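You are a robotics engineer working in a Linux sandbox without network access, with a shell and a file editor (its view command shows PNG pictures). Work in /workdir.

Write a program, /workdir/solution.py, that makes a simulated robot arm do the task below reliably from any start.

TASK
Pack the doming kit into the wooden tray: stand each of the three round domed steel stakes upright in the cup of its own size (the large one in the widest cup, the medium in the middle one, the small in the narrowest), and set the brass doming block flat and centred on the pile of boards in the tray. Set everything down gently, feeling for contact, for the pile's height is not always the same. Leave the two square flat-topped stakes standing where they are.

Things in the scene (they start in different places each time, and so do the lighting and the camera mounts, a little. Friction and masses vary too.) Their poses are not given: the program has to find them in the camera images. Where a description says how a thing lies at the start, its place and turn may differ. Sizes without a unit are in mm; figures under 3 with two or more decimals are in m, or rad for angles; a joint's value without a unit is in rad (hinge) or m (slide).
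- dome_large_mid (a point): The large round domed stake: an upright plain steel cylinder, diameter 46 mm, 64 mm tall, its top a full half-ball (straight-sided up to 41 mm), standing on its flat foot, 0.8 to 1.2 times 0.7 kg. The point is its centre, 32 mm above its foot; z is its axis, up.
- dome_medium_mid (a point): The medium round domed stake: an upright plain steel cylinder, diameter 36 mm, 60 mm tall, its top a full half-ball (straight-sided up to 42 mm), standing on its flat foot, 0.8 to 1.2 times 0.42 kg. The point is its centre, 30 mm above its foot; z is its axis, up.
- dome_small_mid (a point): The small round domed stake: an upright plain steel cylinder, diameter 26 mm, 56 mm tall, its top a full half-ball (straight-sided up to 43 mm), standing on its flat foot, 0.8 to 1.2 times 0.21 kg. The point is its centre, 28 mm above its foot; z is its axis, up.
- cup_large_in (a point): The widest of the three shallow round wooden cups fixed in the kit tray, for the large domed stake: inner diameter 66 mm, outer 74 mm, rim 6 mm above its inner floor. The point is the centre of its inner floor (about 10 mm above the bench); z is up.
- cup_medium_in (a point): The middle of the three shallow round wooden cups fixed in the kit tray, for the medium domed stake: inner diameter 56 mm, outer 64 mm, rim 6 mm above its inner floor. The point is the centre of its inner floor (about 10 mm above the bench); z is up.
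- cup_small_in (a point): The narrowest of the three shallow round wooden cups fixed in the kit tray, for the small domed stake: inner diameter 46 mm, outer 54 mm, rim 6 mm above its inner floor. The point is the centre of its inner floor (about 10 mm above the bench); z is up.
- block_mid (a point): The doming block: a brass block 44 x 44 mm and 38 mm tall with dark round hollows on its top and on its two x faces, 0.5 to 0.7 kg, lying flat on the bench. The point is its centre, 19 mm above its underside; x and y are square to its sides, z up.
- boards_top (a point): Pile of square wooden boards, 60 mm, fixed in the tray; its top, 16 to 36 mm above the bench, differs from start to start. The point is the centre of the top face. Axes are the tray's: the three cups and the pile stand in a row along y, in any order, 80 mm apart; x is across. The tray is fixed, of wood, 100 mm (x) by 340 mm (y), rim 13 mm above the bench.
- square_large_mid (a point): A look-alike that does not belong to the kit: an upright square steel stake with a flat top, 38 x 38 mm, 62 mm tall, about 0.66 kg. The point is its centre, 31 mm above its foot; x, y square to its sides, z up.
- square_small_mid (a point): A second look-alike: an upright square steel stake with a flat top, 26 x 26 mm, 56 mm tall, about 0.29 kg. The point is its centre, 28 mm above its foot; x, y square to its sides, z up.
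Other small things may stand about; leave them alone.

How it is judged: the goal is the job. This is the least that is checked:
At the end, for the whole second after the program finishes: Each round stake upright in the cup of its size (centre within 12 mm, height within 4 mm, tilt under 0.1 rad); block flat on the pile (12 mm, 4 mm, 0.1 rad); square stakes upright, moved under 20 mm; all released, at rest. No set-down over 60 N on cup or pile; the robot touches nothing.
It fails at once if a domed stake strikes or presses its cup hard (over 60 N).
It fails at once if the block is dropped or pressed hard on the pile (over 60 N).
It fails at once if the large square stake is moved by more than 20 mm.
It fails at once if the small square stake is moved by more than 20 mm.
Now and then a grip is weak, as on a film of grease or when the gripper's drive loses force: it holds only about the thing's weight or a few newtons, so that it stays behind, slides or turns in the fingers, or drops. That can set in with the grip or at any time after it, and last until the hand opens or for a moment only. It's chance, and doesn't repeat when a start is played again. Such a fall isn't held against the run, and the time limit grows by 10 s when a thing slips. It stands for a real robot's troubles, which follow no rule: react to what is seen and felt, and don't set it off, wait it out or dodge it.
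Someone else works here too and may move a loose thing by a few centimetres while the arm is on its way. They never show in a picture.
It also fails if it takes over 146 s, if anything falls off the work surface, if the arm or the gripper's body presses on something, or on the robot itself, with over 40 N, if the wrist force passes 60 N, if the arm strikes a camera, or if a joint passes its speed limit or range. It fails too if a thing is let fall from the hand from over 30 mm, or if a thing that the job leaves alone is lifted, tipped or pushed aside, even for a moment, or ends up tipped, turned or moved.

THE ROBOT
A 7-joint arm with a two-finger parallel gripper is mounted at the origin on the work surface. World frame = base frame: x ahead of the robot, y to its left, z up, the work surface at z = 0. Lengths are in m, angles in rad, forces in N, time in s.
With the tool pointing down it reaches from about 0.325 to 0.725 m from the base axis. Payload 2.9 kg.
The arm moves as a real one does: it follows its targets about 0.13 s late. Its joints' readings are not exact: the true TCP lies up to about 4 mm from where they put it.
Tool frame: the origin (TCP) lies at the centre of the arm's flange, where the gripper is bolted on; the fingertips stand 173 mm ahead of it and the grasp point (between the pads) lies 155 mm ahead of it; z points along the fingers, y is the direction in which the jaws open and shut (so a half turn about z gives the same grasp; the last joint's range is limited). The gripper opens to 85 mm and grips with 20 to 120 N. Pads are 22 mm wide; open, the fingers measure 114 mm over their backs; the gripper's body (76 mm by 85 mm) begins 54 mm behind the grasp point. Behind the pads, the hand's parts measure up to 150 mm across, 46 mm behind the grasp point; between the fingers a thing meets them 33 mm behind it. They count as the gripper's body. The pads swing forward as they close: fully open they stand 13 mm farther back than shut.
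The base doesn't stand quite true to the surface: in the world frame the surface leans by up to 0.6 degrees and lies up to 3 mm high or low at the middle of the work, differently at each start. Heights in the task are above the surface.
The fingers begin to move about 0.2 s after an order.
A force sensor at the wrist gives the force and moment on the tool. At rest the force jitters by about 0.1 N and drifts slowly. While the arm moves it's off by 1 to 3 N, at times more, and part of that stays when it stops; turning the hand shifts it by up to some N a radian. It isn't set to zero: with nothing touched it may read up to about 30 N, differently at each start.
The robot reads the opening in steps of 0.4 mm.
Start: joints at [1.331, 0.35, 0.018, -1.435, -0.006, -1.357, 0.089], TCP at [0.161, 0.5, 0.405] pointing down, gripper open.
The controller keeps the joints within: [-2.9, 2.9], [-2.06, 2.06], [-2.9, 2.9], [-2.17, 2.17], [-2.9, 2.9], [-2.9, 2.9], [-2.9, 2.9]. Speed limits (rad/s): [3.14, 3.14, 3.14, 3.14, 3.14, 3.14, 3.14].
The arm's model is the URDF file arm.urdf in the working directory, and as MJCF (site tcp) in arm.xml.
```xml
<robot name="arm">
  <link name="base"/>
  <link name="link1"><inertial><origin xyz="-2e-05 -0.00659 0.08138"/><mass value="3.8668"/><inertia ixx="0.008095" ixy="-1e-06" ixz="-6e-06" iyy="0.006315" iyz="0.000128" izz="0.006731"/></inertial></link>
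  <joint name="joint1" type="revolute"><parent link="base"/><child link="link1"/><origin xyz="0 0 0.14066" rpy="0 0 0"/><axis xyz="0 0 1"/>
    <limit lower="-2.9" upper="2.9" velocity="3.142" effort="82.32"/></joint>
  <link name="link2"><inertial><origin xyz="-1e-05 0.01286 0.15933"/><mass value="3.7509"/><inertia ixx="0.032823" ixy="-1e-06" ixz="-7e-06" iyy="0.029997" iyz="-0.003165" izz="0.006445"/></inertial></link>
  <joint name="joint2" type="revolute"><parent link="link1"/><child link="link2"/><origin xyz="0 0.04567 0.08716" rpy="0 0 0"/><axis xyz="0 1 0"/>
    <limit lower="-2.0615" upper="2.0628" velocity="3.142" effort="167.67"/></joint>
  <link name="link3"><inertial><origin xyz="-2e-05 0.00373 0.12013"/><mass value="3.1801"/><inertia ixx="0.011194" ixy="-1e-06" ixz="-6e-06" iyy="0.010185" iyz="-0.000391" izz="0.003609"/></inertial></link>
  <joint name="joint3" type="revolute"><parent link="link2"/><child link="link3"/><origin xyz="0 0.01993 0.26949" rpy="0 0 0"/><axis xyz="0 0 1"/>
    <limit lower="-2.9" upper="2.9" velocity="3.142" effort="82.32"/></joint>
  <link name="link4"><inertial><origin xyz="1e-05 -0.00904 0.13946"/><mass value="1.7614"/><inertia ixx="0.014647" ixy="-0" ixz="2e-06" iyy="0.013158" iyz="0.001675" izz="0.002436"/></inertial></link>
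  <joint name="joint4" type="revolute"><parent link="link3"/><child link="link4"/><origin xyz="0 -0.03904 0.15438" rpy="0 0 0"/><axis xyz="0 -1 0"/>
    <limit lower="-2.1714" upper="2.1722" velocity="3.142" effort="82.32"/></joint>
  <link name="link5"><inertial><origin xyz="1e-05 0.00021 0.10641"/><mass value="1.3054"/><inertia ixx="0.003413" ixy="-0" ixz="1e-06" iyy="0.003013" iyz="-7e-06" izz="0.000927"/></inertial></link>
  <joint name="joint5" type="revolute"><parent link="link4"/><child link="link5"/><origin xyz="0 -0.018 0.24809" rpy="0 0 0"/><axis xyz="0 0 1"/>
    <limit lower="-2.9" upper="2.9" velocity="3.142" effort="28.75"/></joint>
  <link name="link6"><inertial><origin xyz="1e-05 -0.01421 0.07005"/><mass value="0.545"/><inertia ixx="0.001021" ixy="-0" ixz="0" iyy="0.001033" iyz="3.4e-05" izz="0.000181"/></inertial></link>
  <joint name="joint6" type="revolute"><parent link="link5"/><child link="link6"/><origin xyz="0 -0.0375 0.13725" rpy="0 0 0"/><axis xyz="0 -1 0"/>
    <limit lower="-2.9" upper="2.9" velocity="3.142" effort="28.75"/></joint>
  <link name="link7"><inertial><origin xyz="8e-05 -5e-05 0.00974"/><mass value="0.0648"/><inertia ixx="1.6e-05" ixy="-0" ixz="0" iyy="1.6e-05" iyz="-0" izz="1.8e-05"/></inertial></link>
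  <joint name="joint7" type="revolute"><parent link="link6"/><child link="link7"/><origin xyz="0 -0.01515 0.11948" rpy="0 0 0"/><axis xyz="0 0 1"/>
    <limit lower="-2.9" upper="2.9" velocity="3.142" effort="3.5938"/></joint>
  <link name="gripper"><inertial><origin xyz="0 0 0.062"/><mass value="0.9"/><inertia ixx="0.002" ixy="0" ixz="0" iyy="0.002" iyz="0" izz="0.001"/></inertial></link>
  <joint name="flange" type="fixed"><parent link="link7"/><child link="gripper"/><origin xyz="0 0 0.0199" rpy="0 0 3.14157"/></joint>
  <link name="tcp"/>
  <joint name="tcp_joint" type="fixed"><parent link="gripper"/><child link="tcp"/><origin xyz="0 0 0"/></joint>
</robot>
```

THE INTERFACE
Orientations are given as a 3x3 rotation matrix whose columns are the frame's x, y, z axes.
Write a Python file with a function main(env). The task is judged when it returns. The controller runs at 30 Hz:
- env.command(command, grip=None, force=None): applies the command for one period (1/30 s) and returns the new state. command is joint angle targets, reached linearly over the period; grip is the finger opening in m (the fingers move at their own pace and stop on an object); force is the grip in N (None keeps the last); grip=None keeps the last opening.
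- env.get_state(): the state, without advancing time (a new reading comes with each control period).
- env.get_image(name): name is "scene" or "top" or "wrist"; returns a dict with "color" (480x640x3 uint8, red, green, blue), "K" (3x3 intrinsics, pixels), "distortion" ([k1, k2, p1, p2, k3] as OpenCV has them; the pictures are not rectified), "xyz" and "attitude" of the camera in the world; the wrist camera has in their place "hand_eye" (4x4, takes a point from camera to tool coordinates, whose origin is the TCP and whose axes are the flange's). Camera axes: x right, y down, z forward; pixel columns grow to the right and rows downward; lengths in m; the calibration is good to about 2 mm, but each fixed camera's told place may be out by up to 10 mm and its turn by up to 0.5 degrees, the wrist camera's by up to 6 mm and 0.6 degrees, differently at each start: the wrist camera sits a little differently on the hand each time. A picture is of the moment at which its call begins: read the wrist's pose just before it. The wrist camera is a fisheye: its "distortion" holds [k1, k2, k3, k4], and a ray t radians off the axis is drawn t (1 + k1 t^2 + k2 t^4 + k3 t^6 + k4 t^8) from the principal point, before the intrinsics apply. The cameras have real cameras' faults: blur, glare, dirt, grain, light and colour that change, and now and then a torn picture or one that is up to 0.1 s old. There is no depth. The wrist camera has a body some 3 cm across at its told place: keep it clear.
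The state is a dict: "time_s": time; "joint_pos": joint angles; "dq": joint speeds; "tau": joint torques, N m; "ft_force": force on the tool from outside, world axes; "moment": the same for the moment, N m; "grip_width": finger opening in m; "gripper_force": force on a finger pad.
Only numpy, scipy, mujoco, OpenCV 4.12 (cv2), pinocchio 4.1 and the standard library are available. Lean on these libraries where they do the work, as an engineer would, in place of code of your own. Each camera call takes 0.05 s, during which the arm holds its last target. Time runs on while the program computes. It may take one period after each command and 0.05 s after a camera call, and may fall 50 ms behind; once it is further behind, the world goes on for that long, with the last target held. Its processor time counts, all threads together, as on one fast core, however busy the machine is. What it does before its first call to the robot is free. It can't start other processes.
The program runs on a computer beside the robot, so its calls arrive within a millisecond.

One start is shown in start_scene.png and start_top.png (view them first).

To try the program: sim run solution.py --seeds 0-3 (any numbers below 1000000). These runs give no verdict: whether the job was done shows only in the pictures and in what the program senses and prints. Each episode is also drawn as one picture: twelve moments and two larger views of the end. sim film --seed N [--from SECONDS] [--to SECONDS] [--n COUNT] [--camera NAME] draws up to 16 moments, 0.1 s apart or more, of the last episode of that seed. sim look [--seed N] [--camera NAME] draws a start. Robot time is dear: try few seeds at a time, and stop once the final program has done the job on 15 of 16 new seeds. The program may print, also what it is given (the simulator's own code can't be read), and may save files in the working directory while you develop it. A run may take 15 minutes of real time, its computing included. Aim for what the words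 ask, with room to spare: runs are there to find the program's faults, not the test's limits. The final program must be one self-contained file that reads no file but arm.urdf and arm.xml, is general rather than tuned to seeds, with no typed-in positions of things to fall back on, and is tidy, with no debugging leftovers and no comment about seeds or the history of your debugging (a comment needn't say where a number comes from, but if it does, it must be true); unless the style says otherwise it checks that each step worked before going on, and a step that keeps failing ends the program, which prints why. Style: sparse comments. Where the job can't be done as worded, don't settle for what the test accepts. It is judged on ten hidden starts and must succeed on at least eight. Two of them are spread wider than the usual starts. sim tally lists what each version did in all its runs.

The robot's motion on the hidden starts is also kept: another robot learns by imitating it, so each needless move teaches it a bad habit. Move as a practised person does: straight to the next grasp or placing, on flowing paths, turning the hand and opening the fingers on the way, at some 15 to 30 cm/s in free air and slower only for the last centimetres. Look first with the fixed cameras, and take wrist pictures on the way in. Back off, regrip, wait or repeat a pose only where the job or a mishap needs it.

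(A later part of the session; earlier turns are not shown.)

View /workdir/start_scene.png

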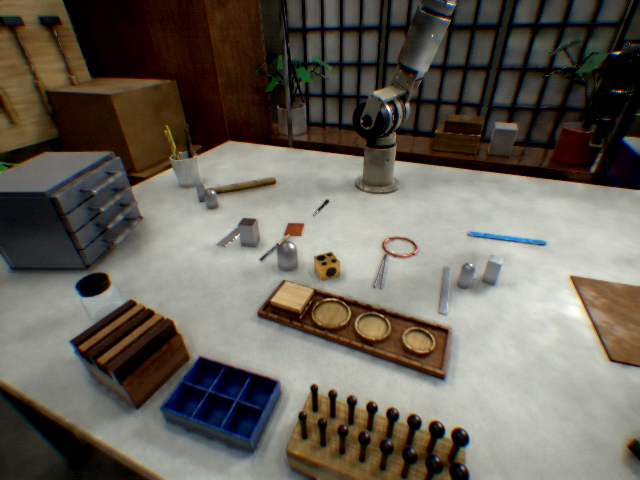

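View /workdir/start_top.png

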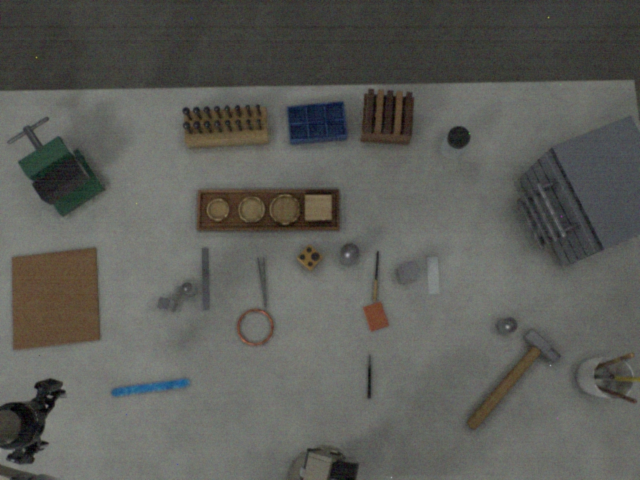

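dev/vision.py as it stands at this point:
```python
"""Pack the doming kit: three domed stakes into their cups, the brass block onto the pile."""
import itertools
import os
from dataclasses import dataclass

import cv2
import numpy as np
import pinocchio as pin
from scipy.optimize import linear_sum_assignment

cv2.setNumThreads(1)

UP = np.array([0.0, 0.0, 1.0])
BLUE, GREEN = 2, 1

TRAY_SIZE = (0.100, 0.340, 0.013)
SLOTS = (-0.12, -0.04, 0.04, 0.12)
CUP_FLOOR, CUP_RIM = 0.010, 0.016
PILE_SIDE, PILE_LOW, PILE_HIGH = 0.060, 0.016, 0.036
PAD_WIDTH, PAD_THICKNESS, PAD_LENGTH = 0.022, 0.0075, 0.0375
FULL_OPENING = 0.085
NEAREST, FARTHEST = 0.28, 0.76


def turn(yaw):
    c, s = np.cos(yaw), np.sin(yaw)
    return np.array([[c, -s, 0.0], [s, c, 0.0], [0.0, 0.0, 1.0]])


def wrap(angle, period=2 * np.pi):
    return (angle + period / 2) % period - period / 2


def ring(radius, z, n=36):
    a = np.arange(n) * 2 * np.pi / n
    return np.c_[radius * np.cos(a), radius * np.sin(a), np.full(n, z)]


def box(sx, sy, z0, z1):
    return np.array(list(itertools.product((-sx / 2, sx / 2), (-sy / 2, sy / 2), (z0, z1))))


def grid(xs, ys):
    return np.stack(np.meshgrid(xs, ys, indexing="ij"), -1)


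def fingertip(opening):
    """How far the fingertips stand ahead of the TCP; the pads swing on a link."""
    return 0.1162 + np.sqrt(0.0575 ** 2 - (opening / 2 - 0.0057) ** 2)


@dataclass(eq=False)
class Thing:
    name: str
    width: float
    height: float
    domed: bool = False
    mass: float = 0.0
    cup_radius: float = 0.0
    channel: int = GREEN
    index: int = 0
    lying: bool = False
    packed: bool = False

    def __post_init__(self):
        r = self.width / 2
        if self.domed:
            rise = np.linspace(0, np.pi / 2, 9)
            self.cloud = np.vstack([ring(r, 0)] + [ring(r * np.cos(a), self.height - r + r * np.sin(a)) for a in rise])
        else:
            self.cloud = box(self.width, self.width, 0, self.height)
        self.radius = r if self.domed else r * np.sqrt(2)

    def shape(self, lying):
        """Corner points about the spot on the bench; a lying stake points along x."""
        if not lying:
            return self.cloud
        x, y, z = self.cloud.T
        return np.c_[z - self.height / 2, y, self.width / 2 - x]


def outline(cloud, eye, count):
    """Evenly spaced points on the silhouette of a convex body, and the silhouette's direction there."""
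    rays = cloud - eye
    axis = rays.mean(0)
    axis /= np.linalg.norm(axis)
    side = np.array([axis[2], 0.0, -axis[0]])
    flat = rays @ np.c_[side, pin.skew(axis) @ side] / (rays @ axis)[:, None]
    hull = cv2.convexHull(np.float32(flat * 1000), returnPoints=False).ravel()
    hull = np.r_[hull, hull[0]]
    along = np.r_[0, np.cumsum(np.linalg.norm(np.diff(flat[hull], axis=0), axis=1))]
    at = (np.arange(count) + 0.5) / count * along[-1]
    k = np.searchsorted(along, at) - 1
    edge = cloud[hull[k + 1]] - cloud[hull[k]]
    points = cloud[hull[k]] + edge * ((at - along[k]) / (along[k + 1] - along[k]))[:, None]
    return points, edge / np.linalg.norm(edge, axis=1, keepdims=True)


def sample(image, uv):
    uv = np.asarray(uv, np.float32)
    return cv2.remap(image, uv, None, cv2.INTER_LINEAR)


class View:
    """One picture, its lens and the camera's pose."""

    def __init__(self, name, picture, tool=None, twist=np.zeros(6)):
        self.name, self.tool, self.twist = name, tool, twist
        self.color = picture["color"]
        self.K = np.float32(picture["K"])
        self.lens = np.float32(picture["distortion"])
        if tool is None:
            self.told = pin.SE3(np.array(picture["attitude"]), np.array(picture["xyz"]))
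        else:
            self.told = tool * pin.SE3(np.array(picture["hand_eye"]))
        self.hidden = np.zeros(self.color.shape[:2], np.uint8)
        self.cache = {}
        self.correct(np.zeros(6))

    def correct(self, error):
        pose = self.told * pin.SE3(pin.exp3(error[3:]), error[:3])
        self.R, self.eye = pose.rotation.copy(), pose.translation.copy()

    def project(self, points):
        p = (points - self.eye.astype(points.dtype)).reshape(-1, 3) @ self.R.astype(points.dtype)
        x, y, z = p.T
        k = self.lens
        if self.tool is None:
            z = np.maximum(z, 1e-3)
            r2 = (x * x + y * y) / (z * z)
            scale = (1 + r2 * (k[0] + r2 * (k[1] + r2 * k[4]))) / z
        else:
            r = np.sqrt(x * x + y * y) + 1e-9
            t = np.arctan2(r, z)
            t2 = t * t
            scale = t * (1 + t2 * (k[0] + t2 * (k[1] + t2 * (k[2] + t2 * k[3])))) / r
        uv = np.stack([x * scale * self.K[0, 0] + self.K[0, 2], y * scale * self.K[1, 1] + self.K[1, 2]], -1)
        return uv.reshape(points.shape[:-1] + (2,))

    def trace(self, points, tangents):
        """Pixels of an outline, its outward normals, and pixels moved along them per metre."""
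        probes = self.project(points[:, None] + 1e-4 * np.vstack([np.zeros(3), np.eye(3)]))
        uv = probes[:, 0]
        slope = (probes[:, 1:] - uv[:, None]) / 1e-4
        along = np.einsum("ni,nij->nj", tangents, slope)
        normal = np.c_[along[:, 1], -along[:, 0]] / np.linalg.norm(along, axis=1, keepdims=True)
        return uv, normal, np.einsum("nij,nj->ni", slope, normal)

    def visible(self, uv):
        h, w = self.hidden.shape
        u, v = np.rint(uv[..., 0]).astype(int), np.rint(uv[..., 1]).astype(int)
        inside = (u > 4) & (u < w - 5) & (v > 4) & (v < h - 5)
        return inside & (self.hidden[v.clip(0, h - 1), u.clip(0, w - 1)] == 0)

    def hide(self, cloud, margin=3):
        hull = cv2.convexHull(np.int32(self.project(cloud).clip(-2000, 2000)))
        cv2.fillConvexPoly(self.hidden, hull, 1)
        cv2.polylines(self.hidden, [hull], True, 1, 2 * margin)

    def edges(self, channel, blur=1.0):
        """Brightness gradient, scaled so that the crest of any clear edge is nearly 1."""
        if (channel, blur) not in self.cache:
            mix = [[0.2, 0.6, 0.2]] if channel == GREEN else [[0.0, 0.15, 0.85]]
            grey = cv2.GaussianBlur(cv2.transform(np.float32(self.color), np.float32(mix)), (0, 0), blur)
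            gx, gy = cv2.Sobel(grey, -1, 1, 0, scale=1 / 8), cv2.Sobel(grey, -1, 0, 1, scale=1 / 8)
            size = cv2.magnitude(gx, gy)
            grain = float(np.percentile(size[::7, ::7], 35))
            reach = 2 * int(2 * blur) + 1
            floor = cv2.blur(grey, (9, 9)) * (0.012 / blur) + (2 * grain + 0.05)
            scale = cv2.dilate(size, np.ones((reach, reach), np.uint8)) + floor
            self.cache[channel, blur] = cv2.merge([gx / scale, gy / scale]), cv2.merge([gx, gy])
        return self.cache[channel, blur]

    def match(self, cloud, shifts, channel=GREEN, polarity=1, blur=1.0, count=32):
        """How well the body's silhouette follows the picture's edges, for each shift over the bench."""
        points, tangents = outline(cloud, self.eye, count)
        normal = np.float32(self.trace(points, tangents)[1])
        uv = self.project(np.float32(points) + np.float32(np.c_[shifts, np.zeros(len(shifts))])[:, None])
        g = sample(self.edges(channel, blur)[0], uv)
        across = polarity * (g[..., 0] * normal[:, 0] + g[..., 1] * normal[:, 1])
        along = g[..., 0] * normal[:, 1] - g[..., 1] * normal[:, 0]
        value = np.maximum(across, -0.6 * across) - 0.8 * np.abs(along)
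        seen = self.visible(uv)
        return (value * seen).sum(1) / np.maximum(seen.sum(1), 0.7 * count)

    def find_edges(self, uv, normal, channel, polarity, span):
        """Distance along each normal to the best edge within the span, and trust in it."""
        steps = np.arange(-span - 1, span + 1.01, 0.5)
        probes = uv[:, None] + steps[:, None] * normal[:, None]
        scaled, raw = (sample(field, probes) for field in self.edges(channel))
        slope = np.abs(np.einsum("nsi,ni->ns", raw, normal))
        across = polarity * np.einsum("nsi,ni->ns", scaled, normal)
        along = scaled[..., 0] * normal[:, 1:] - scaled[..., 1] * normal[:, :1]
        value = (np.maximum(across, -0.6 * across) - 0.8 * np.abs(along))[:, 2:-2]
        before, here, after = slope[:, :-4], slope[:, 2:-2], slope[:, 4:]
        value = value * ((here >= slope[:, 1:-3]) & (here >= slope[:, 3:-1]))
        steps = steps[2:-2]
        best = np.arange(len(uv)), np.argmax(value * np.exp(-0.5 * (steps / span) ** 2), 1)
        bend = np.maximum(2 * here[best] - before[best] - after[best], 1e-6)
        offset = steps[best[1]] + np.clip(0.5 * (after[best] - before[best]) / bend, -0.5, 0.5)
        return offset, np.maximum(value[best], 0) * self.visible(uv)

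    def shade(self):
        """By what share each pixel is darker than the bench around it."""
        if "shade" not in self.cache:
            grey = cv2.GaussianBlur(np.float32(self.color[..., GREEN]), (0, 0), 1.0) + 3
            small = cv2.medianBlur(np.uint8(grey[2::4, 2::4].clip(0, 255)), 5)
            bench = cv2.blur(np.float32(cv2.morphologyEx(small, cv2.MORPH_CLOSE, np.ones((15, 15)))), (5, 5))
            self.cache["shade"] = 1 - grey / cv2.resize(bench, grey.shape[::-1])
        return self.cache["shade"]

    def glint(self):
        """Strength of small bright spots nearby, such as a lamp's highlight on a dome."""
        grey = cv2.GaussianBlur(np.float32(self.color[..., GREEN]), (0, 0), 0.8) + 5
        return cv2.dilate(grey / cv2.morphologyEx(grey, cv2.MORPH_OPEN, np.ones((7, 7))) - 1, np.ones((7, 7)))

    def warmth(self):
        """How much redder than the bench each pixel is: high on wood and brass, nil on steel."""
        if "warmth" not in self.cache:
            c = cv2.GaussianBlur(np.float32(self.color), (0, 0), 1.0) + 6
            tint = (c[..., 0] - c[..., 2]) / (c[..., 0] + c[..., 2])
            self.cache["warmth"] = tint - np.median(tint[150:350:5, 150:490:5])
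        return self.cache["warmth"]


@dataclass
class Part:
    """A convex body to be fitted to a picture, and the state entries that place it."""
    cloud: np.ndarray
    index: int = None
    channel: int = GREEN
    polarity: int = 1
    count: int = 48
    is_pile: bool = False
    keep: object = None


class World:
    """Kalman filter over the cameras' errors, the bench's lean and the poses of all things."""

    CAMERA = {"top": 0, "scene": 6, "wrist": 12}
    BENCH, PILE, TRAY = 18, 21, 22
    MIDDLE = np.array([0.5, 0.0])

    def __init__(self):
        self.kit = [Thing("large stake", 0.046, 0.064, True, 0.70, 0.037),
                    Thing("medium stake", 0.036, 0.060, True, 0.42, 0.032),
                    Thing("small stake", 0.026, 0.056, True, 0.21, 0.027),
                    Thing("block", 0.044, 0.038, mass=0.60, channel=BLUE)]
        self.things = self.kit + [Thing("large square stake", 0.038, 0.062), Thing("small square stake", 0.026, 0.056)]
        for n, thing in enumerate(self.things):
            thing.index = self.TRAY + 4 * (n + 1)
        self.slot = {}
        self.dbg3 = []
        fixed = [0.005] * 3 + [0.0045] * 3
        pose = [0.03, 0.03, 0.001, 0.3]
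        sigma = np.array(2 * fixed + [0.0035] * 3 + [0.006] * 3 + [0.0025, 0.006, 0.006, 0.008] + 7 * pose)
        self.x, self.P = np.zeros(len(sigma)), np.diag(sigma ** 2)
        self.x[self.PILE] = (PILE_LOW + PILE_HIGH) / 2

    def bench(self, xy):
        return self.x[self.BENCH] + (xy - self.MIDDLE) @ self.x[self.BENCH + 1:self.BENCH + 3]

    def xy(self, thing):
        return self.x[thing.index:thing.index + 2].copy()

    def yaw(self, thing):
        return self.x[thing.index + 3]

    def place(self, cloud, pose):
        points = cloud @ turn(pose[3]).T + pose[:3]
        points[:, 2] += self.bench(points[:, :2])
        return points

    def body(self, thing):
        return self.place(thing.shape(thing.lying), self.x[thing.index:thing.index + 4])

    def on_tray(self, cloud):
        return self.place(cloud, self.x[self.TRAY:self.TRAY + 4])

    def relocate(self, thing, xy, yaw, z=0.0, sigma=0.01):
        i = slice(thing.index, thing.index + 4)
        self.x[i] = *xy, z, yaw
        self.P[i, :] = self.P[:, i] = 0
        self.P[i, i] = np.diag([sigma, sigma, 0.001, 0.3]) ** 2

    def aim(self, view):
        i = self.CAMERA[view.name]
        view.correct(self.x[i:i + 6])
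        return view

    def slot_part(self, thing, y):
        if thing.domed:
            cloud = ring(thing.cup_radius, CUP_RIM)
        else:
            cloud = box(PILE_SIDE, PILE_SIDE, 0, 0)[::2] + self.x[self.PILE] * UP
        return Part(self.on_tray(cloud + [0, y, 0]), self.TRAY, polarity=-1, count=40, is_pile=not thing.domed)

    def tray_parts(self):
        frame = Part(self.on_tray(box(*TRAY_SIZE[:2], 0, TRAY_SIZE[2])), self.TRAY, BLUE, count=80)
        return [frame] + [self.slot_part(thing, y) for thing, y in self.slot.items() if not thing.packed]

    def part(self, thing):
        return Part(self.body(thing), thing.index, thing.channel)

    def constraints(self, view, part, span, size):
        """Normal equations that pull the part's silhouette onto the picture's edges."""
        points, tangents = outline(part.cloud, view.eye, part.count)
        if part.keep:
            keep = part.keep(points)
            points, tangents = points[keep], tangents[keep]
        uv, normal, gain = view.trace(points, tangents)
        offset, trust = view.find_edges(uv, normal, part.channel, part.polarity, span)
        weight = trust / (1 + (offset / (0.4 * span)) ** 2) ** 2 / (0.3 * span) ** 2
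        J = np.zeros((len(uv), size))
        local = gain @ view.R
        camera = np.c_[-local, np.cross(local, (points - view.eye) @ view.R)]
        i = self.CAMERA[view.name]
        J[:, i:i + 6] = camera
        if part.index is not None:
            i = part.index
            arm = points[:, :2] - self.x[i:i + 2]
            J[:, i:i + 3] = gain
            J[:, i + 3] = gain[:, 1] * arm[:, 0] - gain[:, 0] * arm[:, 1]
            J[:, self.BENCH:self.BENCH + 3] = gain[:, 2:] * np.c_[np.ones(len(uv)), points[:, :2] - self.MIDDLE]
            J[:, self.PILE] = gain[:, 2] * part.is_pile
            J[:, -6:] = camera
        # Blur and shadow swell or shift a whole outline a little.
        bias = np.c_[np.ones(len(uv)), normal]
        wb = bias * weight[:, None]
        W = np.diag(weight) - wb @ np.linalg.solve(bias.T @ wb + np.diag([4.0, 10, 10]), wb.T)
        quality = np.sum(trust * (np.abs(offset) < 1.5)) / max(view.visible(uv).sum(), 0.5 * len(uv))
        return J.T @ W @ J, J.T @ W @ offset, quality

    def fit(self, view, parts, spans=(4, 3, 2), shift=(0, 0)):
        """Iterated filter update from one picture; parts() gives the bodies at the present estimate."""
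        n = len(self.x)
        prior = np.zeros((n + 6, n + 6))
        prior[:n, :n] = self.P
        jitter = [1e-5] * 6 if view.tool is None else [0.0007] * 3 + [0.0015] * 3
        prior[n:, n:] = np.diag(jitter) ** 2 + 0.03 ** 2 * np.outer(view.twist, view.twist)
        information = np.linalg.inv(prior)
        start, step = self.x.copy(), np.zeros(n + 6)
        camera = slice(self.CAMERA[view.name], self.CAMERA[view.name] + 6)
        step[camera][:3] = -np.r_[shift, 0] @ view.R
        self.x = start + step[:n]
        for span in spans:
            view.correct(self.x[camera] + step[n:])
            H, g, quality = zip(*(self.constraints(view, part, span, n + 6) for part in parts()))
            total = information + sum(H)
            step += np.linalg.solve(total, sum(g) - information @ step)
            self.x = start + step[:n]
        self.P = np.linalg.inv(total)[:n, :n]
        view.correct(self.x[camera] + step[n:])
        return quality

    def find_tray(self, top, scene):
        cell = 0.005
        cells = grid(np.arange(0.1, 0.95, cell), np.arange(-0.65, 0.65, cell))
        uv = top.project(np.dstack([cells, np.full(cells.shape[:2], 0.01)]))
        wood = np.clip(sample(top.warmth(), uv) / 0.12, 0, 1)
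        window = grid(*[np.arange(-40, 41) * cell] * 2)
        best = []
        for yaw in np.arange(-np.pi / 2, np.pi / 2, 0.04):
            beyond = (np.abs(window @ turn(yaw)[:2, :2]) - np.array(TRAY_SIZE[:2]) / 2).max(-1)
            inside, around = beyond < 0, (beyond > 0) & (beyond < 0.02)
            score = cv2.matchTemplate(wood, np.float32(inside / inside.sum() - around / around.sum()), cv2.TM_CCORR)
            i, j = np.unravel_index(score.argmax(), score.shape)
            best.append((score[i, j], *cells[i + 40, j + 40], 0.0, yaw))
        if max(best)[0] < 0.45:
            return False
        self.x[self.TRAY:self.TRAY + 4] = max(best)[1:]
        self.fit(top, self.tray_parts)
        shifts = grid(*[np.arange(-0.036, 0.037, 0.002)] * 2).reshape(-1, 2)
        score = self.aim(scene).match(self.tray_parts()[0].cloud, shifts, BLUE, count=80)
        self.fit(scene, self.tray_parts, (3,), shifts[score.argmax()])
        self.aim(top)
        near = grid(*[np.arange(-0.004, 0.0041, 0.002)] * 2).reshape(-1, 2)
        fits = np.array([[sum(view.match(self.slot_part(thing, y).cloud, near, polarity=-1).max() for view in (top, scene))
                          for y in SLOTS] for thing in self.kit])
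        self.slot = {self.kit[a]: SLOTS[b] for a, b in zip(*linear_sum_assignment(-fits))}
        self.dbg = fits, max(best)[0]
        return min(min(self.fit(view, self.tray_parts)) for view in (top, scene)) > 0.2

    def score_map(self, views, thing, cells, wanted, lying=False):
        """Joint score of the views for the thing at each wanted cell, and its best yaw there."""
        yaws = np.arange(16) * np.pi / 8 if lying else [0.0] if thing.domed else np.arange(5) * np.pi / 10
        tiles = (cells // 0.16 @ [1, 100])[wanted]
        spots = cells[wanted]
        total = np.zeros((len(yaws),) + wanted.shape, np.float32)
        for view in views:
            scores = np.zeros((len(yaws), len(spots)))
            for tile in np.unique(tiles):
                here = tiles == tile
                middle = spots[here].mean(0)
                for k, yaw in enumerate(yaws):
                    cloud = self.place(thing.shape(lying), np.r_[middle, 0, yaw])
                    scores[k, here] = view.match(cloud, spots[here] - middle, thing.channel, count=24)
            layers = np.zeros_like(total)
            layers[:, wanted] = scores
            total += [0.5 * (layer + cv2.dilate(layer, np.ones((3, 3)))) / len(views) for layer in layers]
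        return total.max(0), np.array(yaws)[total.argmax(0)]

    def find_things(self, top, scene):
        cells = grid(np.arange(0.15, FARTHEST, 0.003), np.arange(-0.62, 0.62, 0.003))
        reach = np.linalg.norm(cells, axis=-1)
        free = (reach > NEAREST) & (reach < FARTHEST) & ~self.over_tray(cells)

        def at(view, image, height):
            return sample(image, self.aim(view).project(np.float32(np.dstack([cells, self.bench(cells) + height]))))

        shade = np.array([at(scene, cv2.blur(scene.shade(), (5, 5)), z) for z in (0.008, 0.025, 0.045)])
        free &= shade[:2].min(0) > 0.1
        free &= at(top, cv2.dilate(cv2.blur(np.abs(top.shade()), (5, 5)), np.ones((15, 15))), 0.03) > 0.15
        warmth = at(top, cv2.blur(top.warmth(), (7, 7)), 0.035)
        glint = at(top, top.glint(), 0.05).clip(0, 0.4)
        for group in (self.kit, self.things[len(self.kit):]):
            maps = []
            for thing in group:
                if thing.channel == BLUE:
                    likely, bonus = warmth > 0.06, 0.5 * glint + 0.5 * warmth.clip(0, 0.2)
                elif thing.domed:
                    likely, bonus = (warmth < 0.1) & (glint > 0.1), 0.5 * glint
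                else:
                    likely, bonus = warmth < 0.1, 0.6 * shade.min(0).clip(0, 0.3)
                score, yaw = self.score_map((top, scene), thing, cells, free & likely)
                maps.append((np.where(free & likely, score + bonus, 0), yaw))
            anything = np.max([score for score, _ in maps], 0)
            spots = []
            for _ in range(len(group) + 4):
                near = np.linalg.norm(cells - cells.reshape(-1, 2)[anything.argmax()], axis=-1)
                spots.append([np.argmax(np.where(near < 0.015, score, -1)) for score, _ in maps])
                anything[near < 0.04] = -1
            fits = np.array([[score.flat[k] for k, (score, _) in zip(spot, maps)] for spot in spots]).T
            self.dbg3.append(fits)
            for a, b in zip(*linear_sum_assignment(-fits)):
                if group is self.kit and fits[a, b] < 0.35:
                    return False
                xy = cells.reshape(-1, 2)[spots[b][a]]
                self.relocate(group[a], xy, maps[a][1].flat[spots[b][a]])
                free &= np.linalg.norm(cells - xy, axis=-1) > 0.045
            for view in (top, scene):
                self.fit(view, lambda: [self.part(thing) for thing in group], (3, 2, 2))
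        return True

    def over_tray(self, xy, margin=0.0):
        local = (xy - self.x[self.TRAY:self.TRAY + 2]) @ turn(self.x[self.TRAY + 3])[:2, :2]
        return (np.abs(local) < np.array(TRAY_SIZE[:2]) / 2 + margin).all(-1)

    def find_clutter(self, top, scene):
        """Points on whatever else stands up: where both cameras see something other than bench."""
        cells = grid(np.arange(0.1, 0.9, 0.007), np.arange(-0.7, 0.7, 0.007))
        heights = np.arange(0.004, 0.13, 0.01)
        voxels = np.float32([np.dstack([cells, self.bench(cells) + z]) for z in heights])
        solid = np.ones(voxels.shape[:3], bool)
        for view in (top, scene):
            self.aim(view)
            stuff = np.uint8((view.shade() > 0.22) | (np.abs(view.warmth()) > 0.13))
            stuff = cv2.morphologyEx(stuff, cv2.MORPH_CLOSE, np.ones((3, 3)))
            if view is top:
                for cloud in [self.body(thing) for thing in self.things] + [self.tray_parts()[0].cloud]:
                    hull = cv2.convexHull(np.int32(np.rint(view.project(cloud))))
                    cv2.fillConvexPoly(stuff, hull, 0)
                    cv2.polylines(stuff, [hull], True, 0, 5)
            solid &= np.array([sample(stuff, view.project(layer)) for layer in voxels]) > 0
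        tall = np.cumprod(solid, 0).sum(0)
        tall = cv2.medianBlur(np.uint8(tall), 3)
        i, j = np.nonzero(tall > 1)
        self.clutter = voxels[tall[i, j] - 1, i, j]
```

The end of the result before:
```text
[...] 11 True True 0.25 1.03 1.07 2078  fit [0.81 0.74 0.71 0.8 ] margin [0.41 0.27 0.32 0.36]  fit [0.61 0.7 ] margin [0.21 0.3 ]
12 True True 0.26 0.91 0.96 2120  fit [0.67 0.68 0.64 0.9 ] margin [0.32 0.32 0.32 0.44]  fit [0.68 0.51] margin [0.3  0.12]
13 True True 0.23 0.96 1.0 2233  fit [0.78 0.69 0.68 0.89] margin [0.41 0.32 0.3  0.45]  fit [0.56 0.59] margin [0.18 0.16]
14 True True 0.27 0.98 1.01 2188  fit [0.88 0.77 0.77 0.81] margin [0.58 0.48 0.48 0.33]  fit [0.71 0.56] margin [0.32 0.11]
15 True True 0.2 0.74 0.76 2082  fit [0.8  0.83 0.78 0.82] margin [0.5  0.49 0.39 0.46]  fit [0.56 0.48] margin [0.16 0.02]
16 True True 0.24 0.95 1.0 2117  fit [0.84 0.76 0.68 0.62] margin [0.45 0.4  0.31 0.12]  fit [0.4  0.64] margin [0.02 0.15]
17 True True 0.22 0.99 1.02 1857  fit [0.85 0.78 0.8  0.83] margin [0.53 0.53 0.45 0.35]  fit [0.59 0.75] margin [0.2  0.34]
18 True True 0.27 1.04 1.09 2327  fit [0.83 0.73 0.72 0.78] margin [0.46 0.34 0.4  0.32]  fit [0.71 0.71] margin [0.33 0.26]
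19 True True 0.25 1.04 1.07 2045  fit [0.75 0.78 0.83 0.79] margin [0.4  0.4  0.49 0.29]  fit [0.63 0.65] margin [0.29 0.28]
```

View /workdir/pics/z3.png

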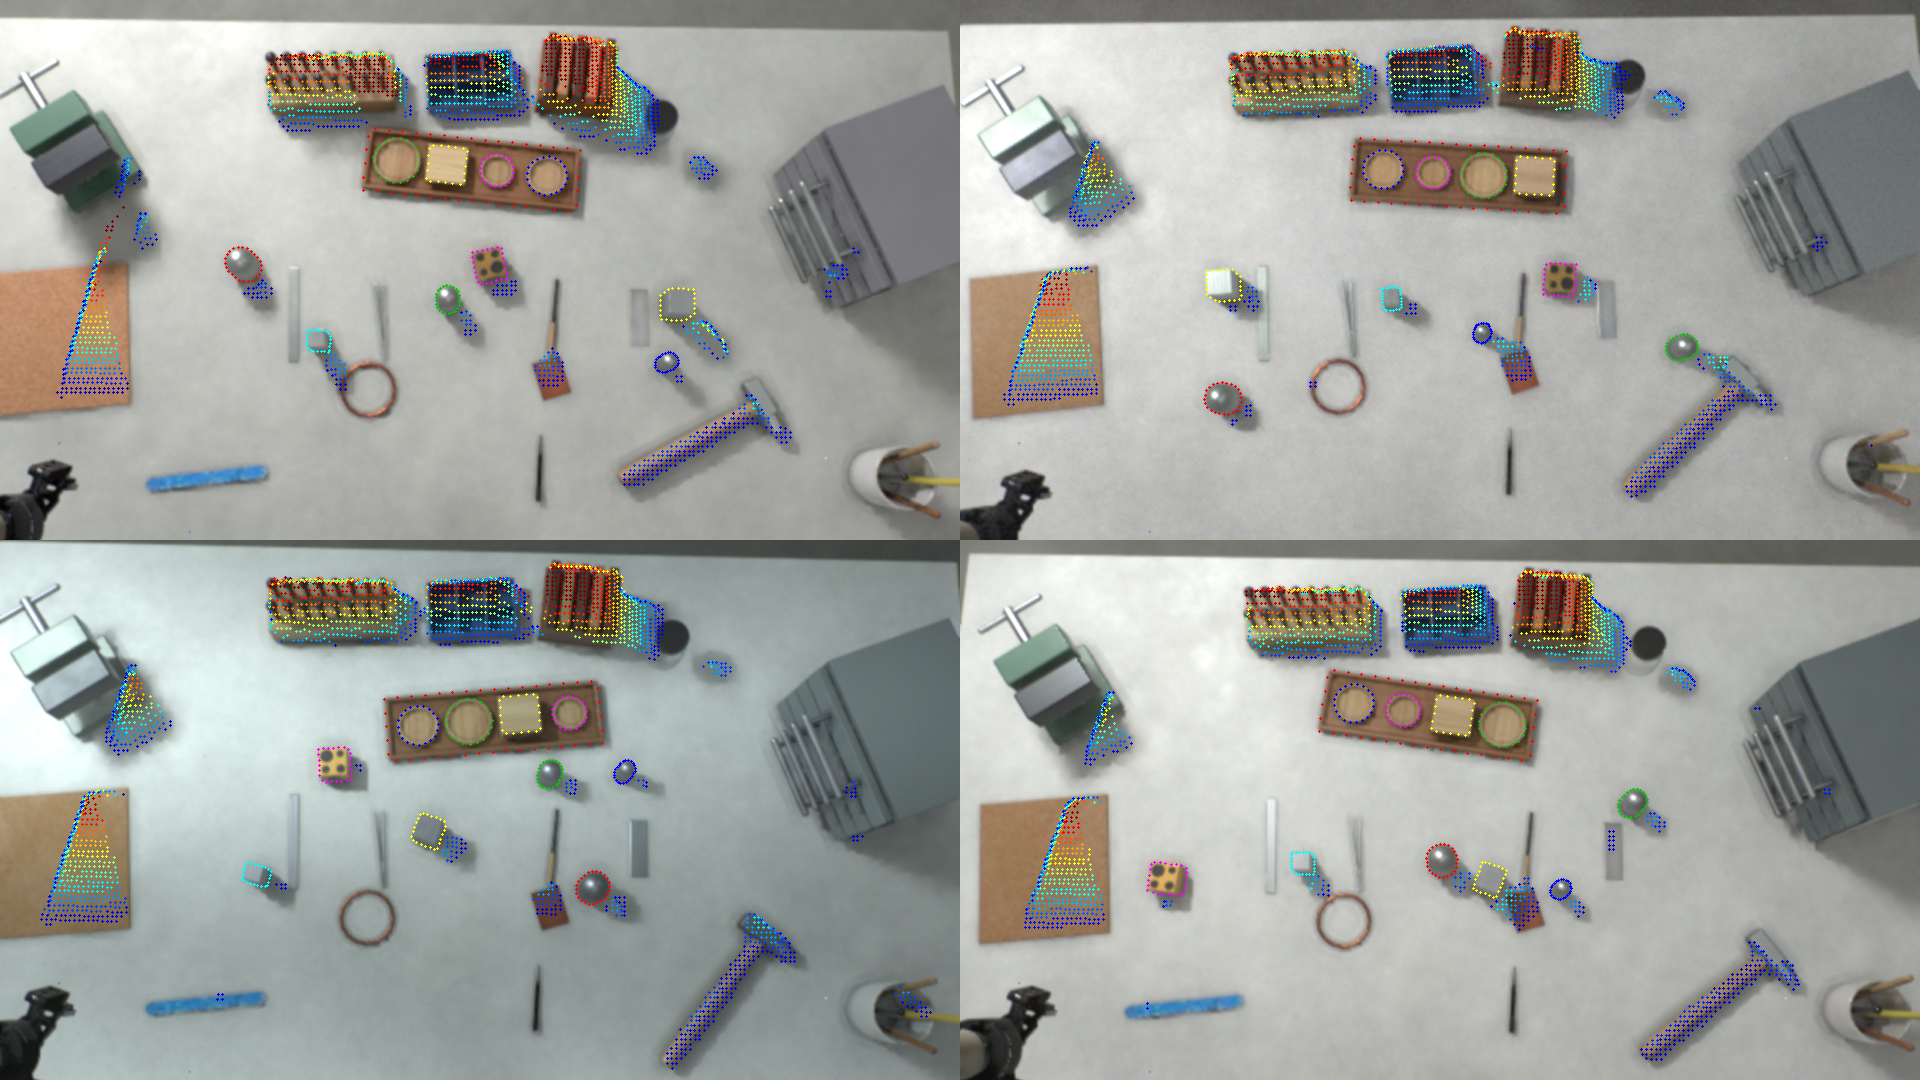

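```bash
cd /workdir; python - <<'E'
s=open('dev/vision.py').read()
s=s.replace('''            stuff = np.uint8((view.shade() > 0.22) | (np.abs(view.warmth()) > 0.13))
''','''            stuff = np.uint8((view.shade() > 0.25) | (view.broad_shade() > 0.33) | (np.abs(view.warmth()) > 0.13))
''')
s=s.replace('''    def glint(self):''','''    def broad_shade(self):
        """As shade(), but against a smooth fit to the whole bench, so that large things show too."""
        grey = np.log(cv2.GaussianBlur(np.float32(self.color[..., GREEN]), (0, 0), 1.0) + 3)
        spots = grid(np.arange(0.15, 0.8, 0.025), np.arange(-0.5, 0.5, 0.025))
        uv = self.project(np.dstack([spots, 0 * spots[..., 0]]))
        seen = self.visible(uv)

        def terms(uv):
            u, v = uv[..., 0] / 320 - 1, uv[..., 1] / 240 - 1
            return np.stack([1 + 0 * u, u, v, u * u, u * v, v * v], -1)

        A, b = terms(uv[seen]), sample(grey, uv)[seen]
        bare = np.ones(len(b), bool)
        for _ in range(5):
            fit = np.linalg.lstsq(A[bare], b[bare], rcond=None)[0]
            bare = b - A @ fit > -0.1
        bench = terms(grid(np.arange(4, 640, 8), np.arange(4, 480, 8))) @ fit
        return 1 - np.exp(grey - cv2.resize(bench.T.clip(None, b.max()), grey.shape[::-1]))

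    def glint(self):''')
s=s.replace('''        return True

    def over_tray''','''            self.dbg5 = [cells.reshape(-1, 2)[k[0]] for k in spots]
        return True

    def over_tray''')
open('dev/vision.py','w').write(s)
s=open('dev/t1.py').read()
s=s.replace("    print()\n","    print()\n    if len(sys.argv)<6: print(f,np.array(w.dbg5).T)\n")
open('dev/t1.py','w').write(s)
E
OMP_NUM_THREADS=1 python dev/t1.py 15 16 17 11
```

View /workdir/pics/z0.png

```text
15 True True 0.3 1.01 1.07 3095  fit [0.8  0.83 0.78 0.82] margin [0.5  0.49 0.39 0.46]  fit [0.56 0.48] margin [0.16 0.02]
[[0.56 0.42 0.34 0.36 0.35 0.26]
 [0.39 0.48 0.46 0.3  0.35 0.34]] [[ 0.41  0.42  0.32  0.5   0.4   0.48]
 [-0.07  0.21 -0.48 -0.57  0.2   0.15]]
16 True True 0.24 1.04 1.09 2675  fit [0.84 0.76 0.68 0.62] margin [0.45 0.4  0.31 0.12]  fit [0.4  0.64] margin [0.02 0.15]
[[0.43 0.36 0.4  0.26 0.38 0.36]
 [0.64 0.46 0.33 0.39 0.36 0.34]] [[ 0.46  0.27  0.49  0.48  0.46  0.51]
 [-0.22 -0.45  0.32  0.14  0.3  -0.57]]
17 True True 0.24 1.05 1.11 2656  fit [0.85 0.78 0.8  0.83] margin [0.53 0.53 0.45 0.35]  fit [0.59 0.75] margin [0.2  0.34]
[[0.43 0.59 0.38 0.39 0.28 0.33]
 [0.75 0.49 0.41 0.38 0.37 0.35]] [[ 0.44  0.45  0.34  0.5   0.49  0.41]
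 [-0.22  0.38 -0.46 -0.57  0.15  0.39]]
11 True True 0.22 0.95 1.0 2272  fit [0.81 0.74 0.71 0.8 ] margin [0.41 0.27 0.32 0.36]  fit [0.61 0.7 ] margin [0.21 0.3 ]
[[0.42 0.61 0.38 0.4  0.24 0.29]
 [0.7  0.45 0.4  0.37 0.35 0.32]] [[ 0.44  0.39  0.49  0.28  0.48  0.65]
 [-0.36 -0.04 -0.58 -0.48  0.13  0.08]]
```

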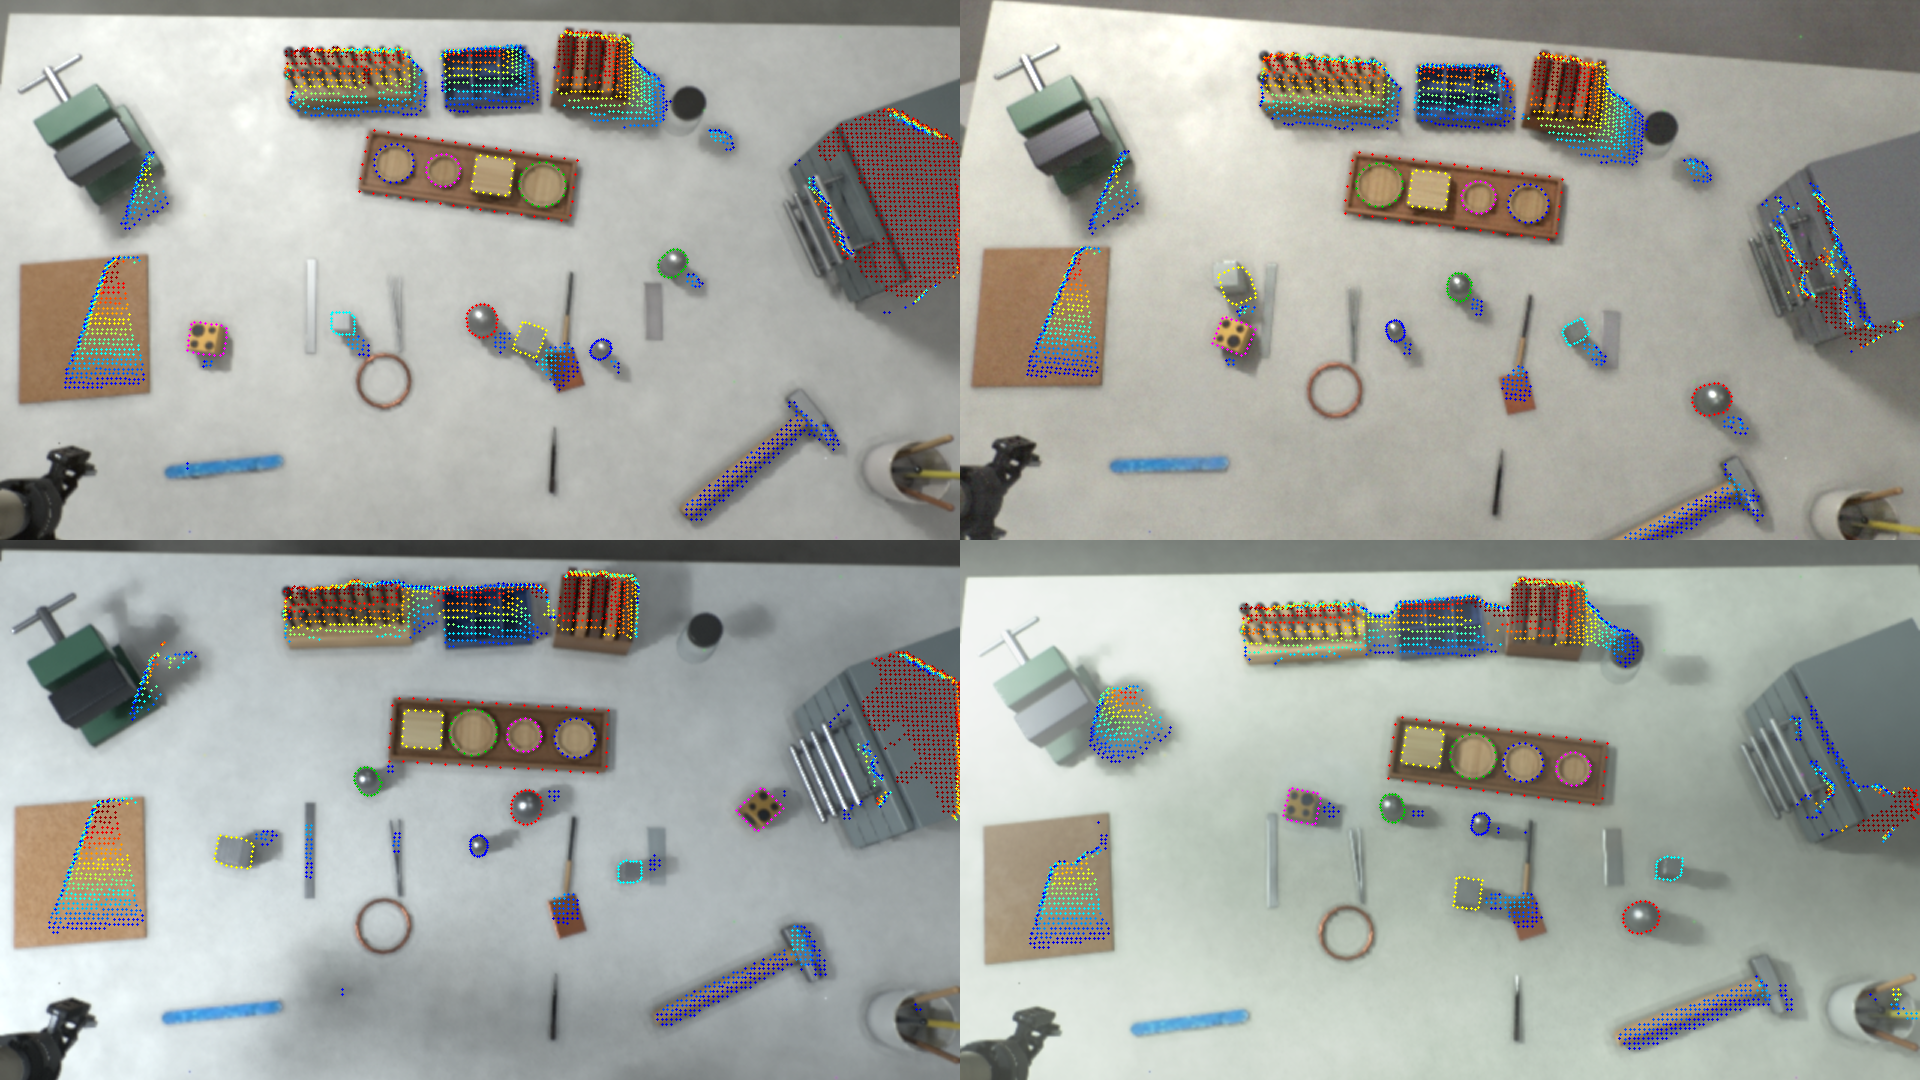

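```bash
cd /workdir; python - <<'E'
s=open('dev/vision.py').read()
a=s.index('    def broad_shade'); b=s.index('    def glint')
s=s[:a]+s[b:]
s=s.replace('''            stuff = np.uint8((view.shade() > 0.25) | (view.broad_shade() > 0.33) | (np.abs(view.warmth()) > 0.13))
            stuff = cv2.morphologyEx(stuff, cv2.MORPH_CLOSE, np.ones((3, 3)))
''','''            edge = np.linalg.norm(view.edges(GREEN)[0], axis=-1)
            stuff = np.uint8((view.shade() > 0.25) | (np.abs(view.warmth()) > 0.13) | (edge > 0.55))
            stuff = cv2.morphologyEx(stuff, cv2.MORPH_CLOSE, np.ones((7, 7)))
''')
s=s.replace("(0.008, 0.025, 0.045)","(0.008, 0.025, 0.055)").replace("free &= shade[:2].min(0) > 0.1","free &= (shade[:2].min(0) > 0.04) & (shade.max(0) > 0.12)")
s=s.replace("0.6 * shade.min(0).clip(0, 0.3)","0.8 * shade.min(0).clip(0, 0.15)")
open('dev/vision.py','w').write(s)
E
OMP_NUM_THREADS=1 python dev/t1.py $(seq 0 19);OMP_NUM_THREADS=1 python dev/t1.py 15 16 17 11
```

View /workdir/pics/z0.png

```text
0 True True 0.27 1.16 1.22 2908  fit [0.77 0.81 0.63 0.77] margin [0.41 0.29 0.19 0.28]  fit [0.58 0.59] margin [0.26 0.23]
1 True True 0.25 1.2 1.26 3427  fit [0.78 0.75 0.79 0.82] margin [0.44 0.44 0.45 0.32]  fit [0.67 0.66] margin [0.37 0.26]
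2 True True 0.23 1.11 1.17 3275  fit [0.89 0.74 0.7  0.93] margin [0.5  0.39 0.35 0.41]  fit [0.59 0.5 ] margin [0.27 0.14]
3 True True 0.26 1.11 1.16 3169  fit [0.71 0.71 0.64 0.79] margin [0.39 0.24 0.25 0.45]  fit [0.51 0.58] margin [0.21 0.25]
4 True True 0.25 1.18 1.23 3415  fit [0.72 0.64 0.69 0.89] margin [0.38 0.29 0.34 0.44]  fit [0.59 0.66] margin [0.26 0.25]
5 True True 0.23 1.01 1.06 3322  fit [0.76 0.8  0.7  0.87] margin [0.43 0.45 0.37 0.37]  fit [0.57 0.6 ] margin [0.23 0.17]
6 True True 0.24 1.1 1.14 2751  fit [0.83 0.59 0.66 0.82] margin [0.43 0.12 0.23 0.3 ]  fit [0.46 0.62] margin [0.1  0.25]
7 True True 0.21 1.15 1.2 2765  fit [0.82 0.68 0.82 0.87] margin [0.44 0.37 0.47 0.4 ]  fit [0.67 0.63] margin [0.29 0.23]
8 True True 0.21 0.85 0.91 2735  fit [0.67 0.61 0.61 0.84] margin [0.36 0.22 0.21 0.41]  fit [0.61 0.48] margin [0.3  0.14]
9 True True 0.29 1.12 1.16 3086  fit [0.81 0.77 0.58 0.92] margin [0.43 0.28 0.2  0.4 ]  fit [0.45 0.62] margin [0.12 0.22]
10 True True 0.29 1.27 1.33 2944  fit [0.73 0.77 0.68 0.92] margin [0.41 0.39 0.28 0.44]  fit [0.66 0.61] margin [0.32 0.26]
11 True True 0.26 1.11 1.16 2988  fit [0.81 0.74 0.71 0.8 ] margin [0.41 0.27 0.32 0.36]  fit [0.55 0.64] margin [0.23 0.3 ]
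12 True True 0.23 1.25 1.31 3141  fit [0.67 0.68 0.64 0.9 ] margin [0.32 0.32 0.32 0.44]  fit [0.62 0.46] margin [0.32 0.15]
13 True True 0.26 1.11 1.17 3241  fit [0.78 0.69 0.68 0.89] margin [0.41 0.32 0.3  0.45]  fit [0.5  0.53] margin [0.18 0.16]
14 True True 0.27 1.16 1.21 3139  fit [0.88 0.77 0.77 0.81] margin [0.58 0.48 0.48 0.33]  fit [0.65 0.5 ] margin [0.33 0.11]
15 True True 0.24 1.0 1.05 3108  fit [0.8  0.83 0.78 0.82] margin [0.51 0.49 0.39 0.46]  fit [0.5  0.42] margin [0.16 0.02]
16 True True 0.27 1.22 1.28 3095  fit [0.84 0.76 0.68 0.62] margin [0.45 0.4  0.31 0.12]  fit [0.37 0.58] margin [0.05 0.18]
17 True True 0.26 1.31 1.36 2777  fit [0.85 0.78 0.8  0.83] margin [0.53 0.53 0.45 0.35]  fit [0.53 0.69] margin [0.19 0.36]
18 True True 0.27 1.19 1.25 3373  fit [0.83 0.73 0.72 0.78] margin [0.46 0.34 0.41 0.32]  fit [0.65 0.65] margin [0.33 0.27]
19 True True 0.3 1.04 1.08 3096  fit [0.75 0.78 0.83 0.79] margin [0.4  0.4  0.49 0.29]  fit [0.57 0.59] margin [0.28 0.27]
15 True True 0.22 0.86 0.92 3108  fit [0.8  0.83 0.78 0.82] margin [0.51 0.49 0.39 0.46]  fit [0.5  0.42] margin [0.16 0.02]
[[0.5  0.36 0.28 0.3  0.2  0.29]
 [0.33 0.42 0.39 0.24 0.3  0.29]] [[ 0.41  0.42  0.32  0.5   0.48  0.4 ]
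 [-0.07  0.21 -0.49 -0.57  0.15  0.2 ]]
16 True True 0.32 1.36 1.43 3095  fit [0.84 0.76 0.68 0.62] margin [0.45 0.4  0.31 0.12]  fit [0.37 0.58] margin [0.05 0.18]
[[0.37 0.3  0.37 0.24 0.32 0.3 ]
 [0.58 0.4  0.29 0.34 0.3  0.28]] [[ 0.46  0.27  0.5   0.48  0.46  0.51]
 [-0.22 -0.45  0.33  0.15  0.3  -0.57]]
17 True True 0.31 1.3 1.35 2777  fit [0.85 0.78 0.8  0.83] margin [0.53 0.53 0.45 0.35]  fit [0.53 0.69] margin [0.19 0.36]
[[0.37 0.53 0.34 0.22 0.3  0.2 ]
 [0.69 0.43 0.33 0.32 0.28 0.28]] [[ 0.44  0.45  0.5   0.49  0.34  0.51]
 [-0.22  0.38 -0.57  0.15 -0.46  0.28]]
11 True True 0.27 1.17 1.23 2988  fit [0.81 0.74 0.71 0.8 ] margin [0.41 0.27 0.32 0.36]  fit [0.55 0.64] margin [0.23 0.3 ]
[[0.36 0.55 0.32 0.31 0.31 0.18]
 [0.64 0.39 0.34 0.28 0.24 0.29]] [[ 0.44  0.39  0.49  0.28  0.34  0.48]
 [-0.36 -0.04 -0.58 -0.48 -0.36  0.13]]
```

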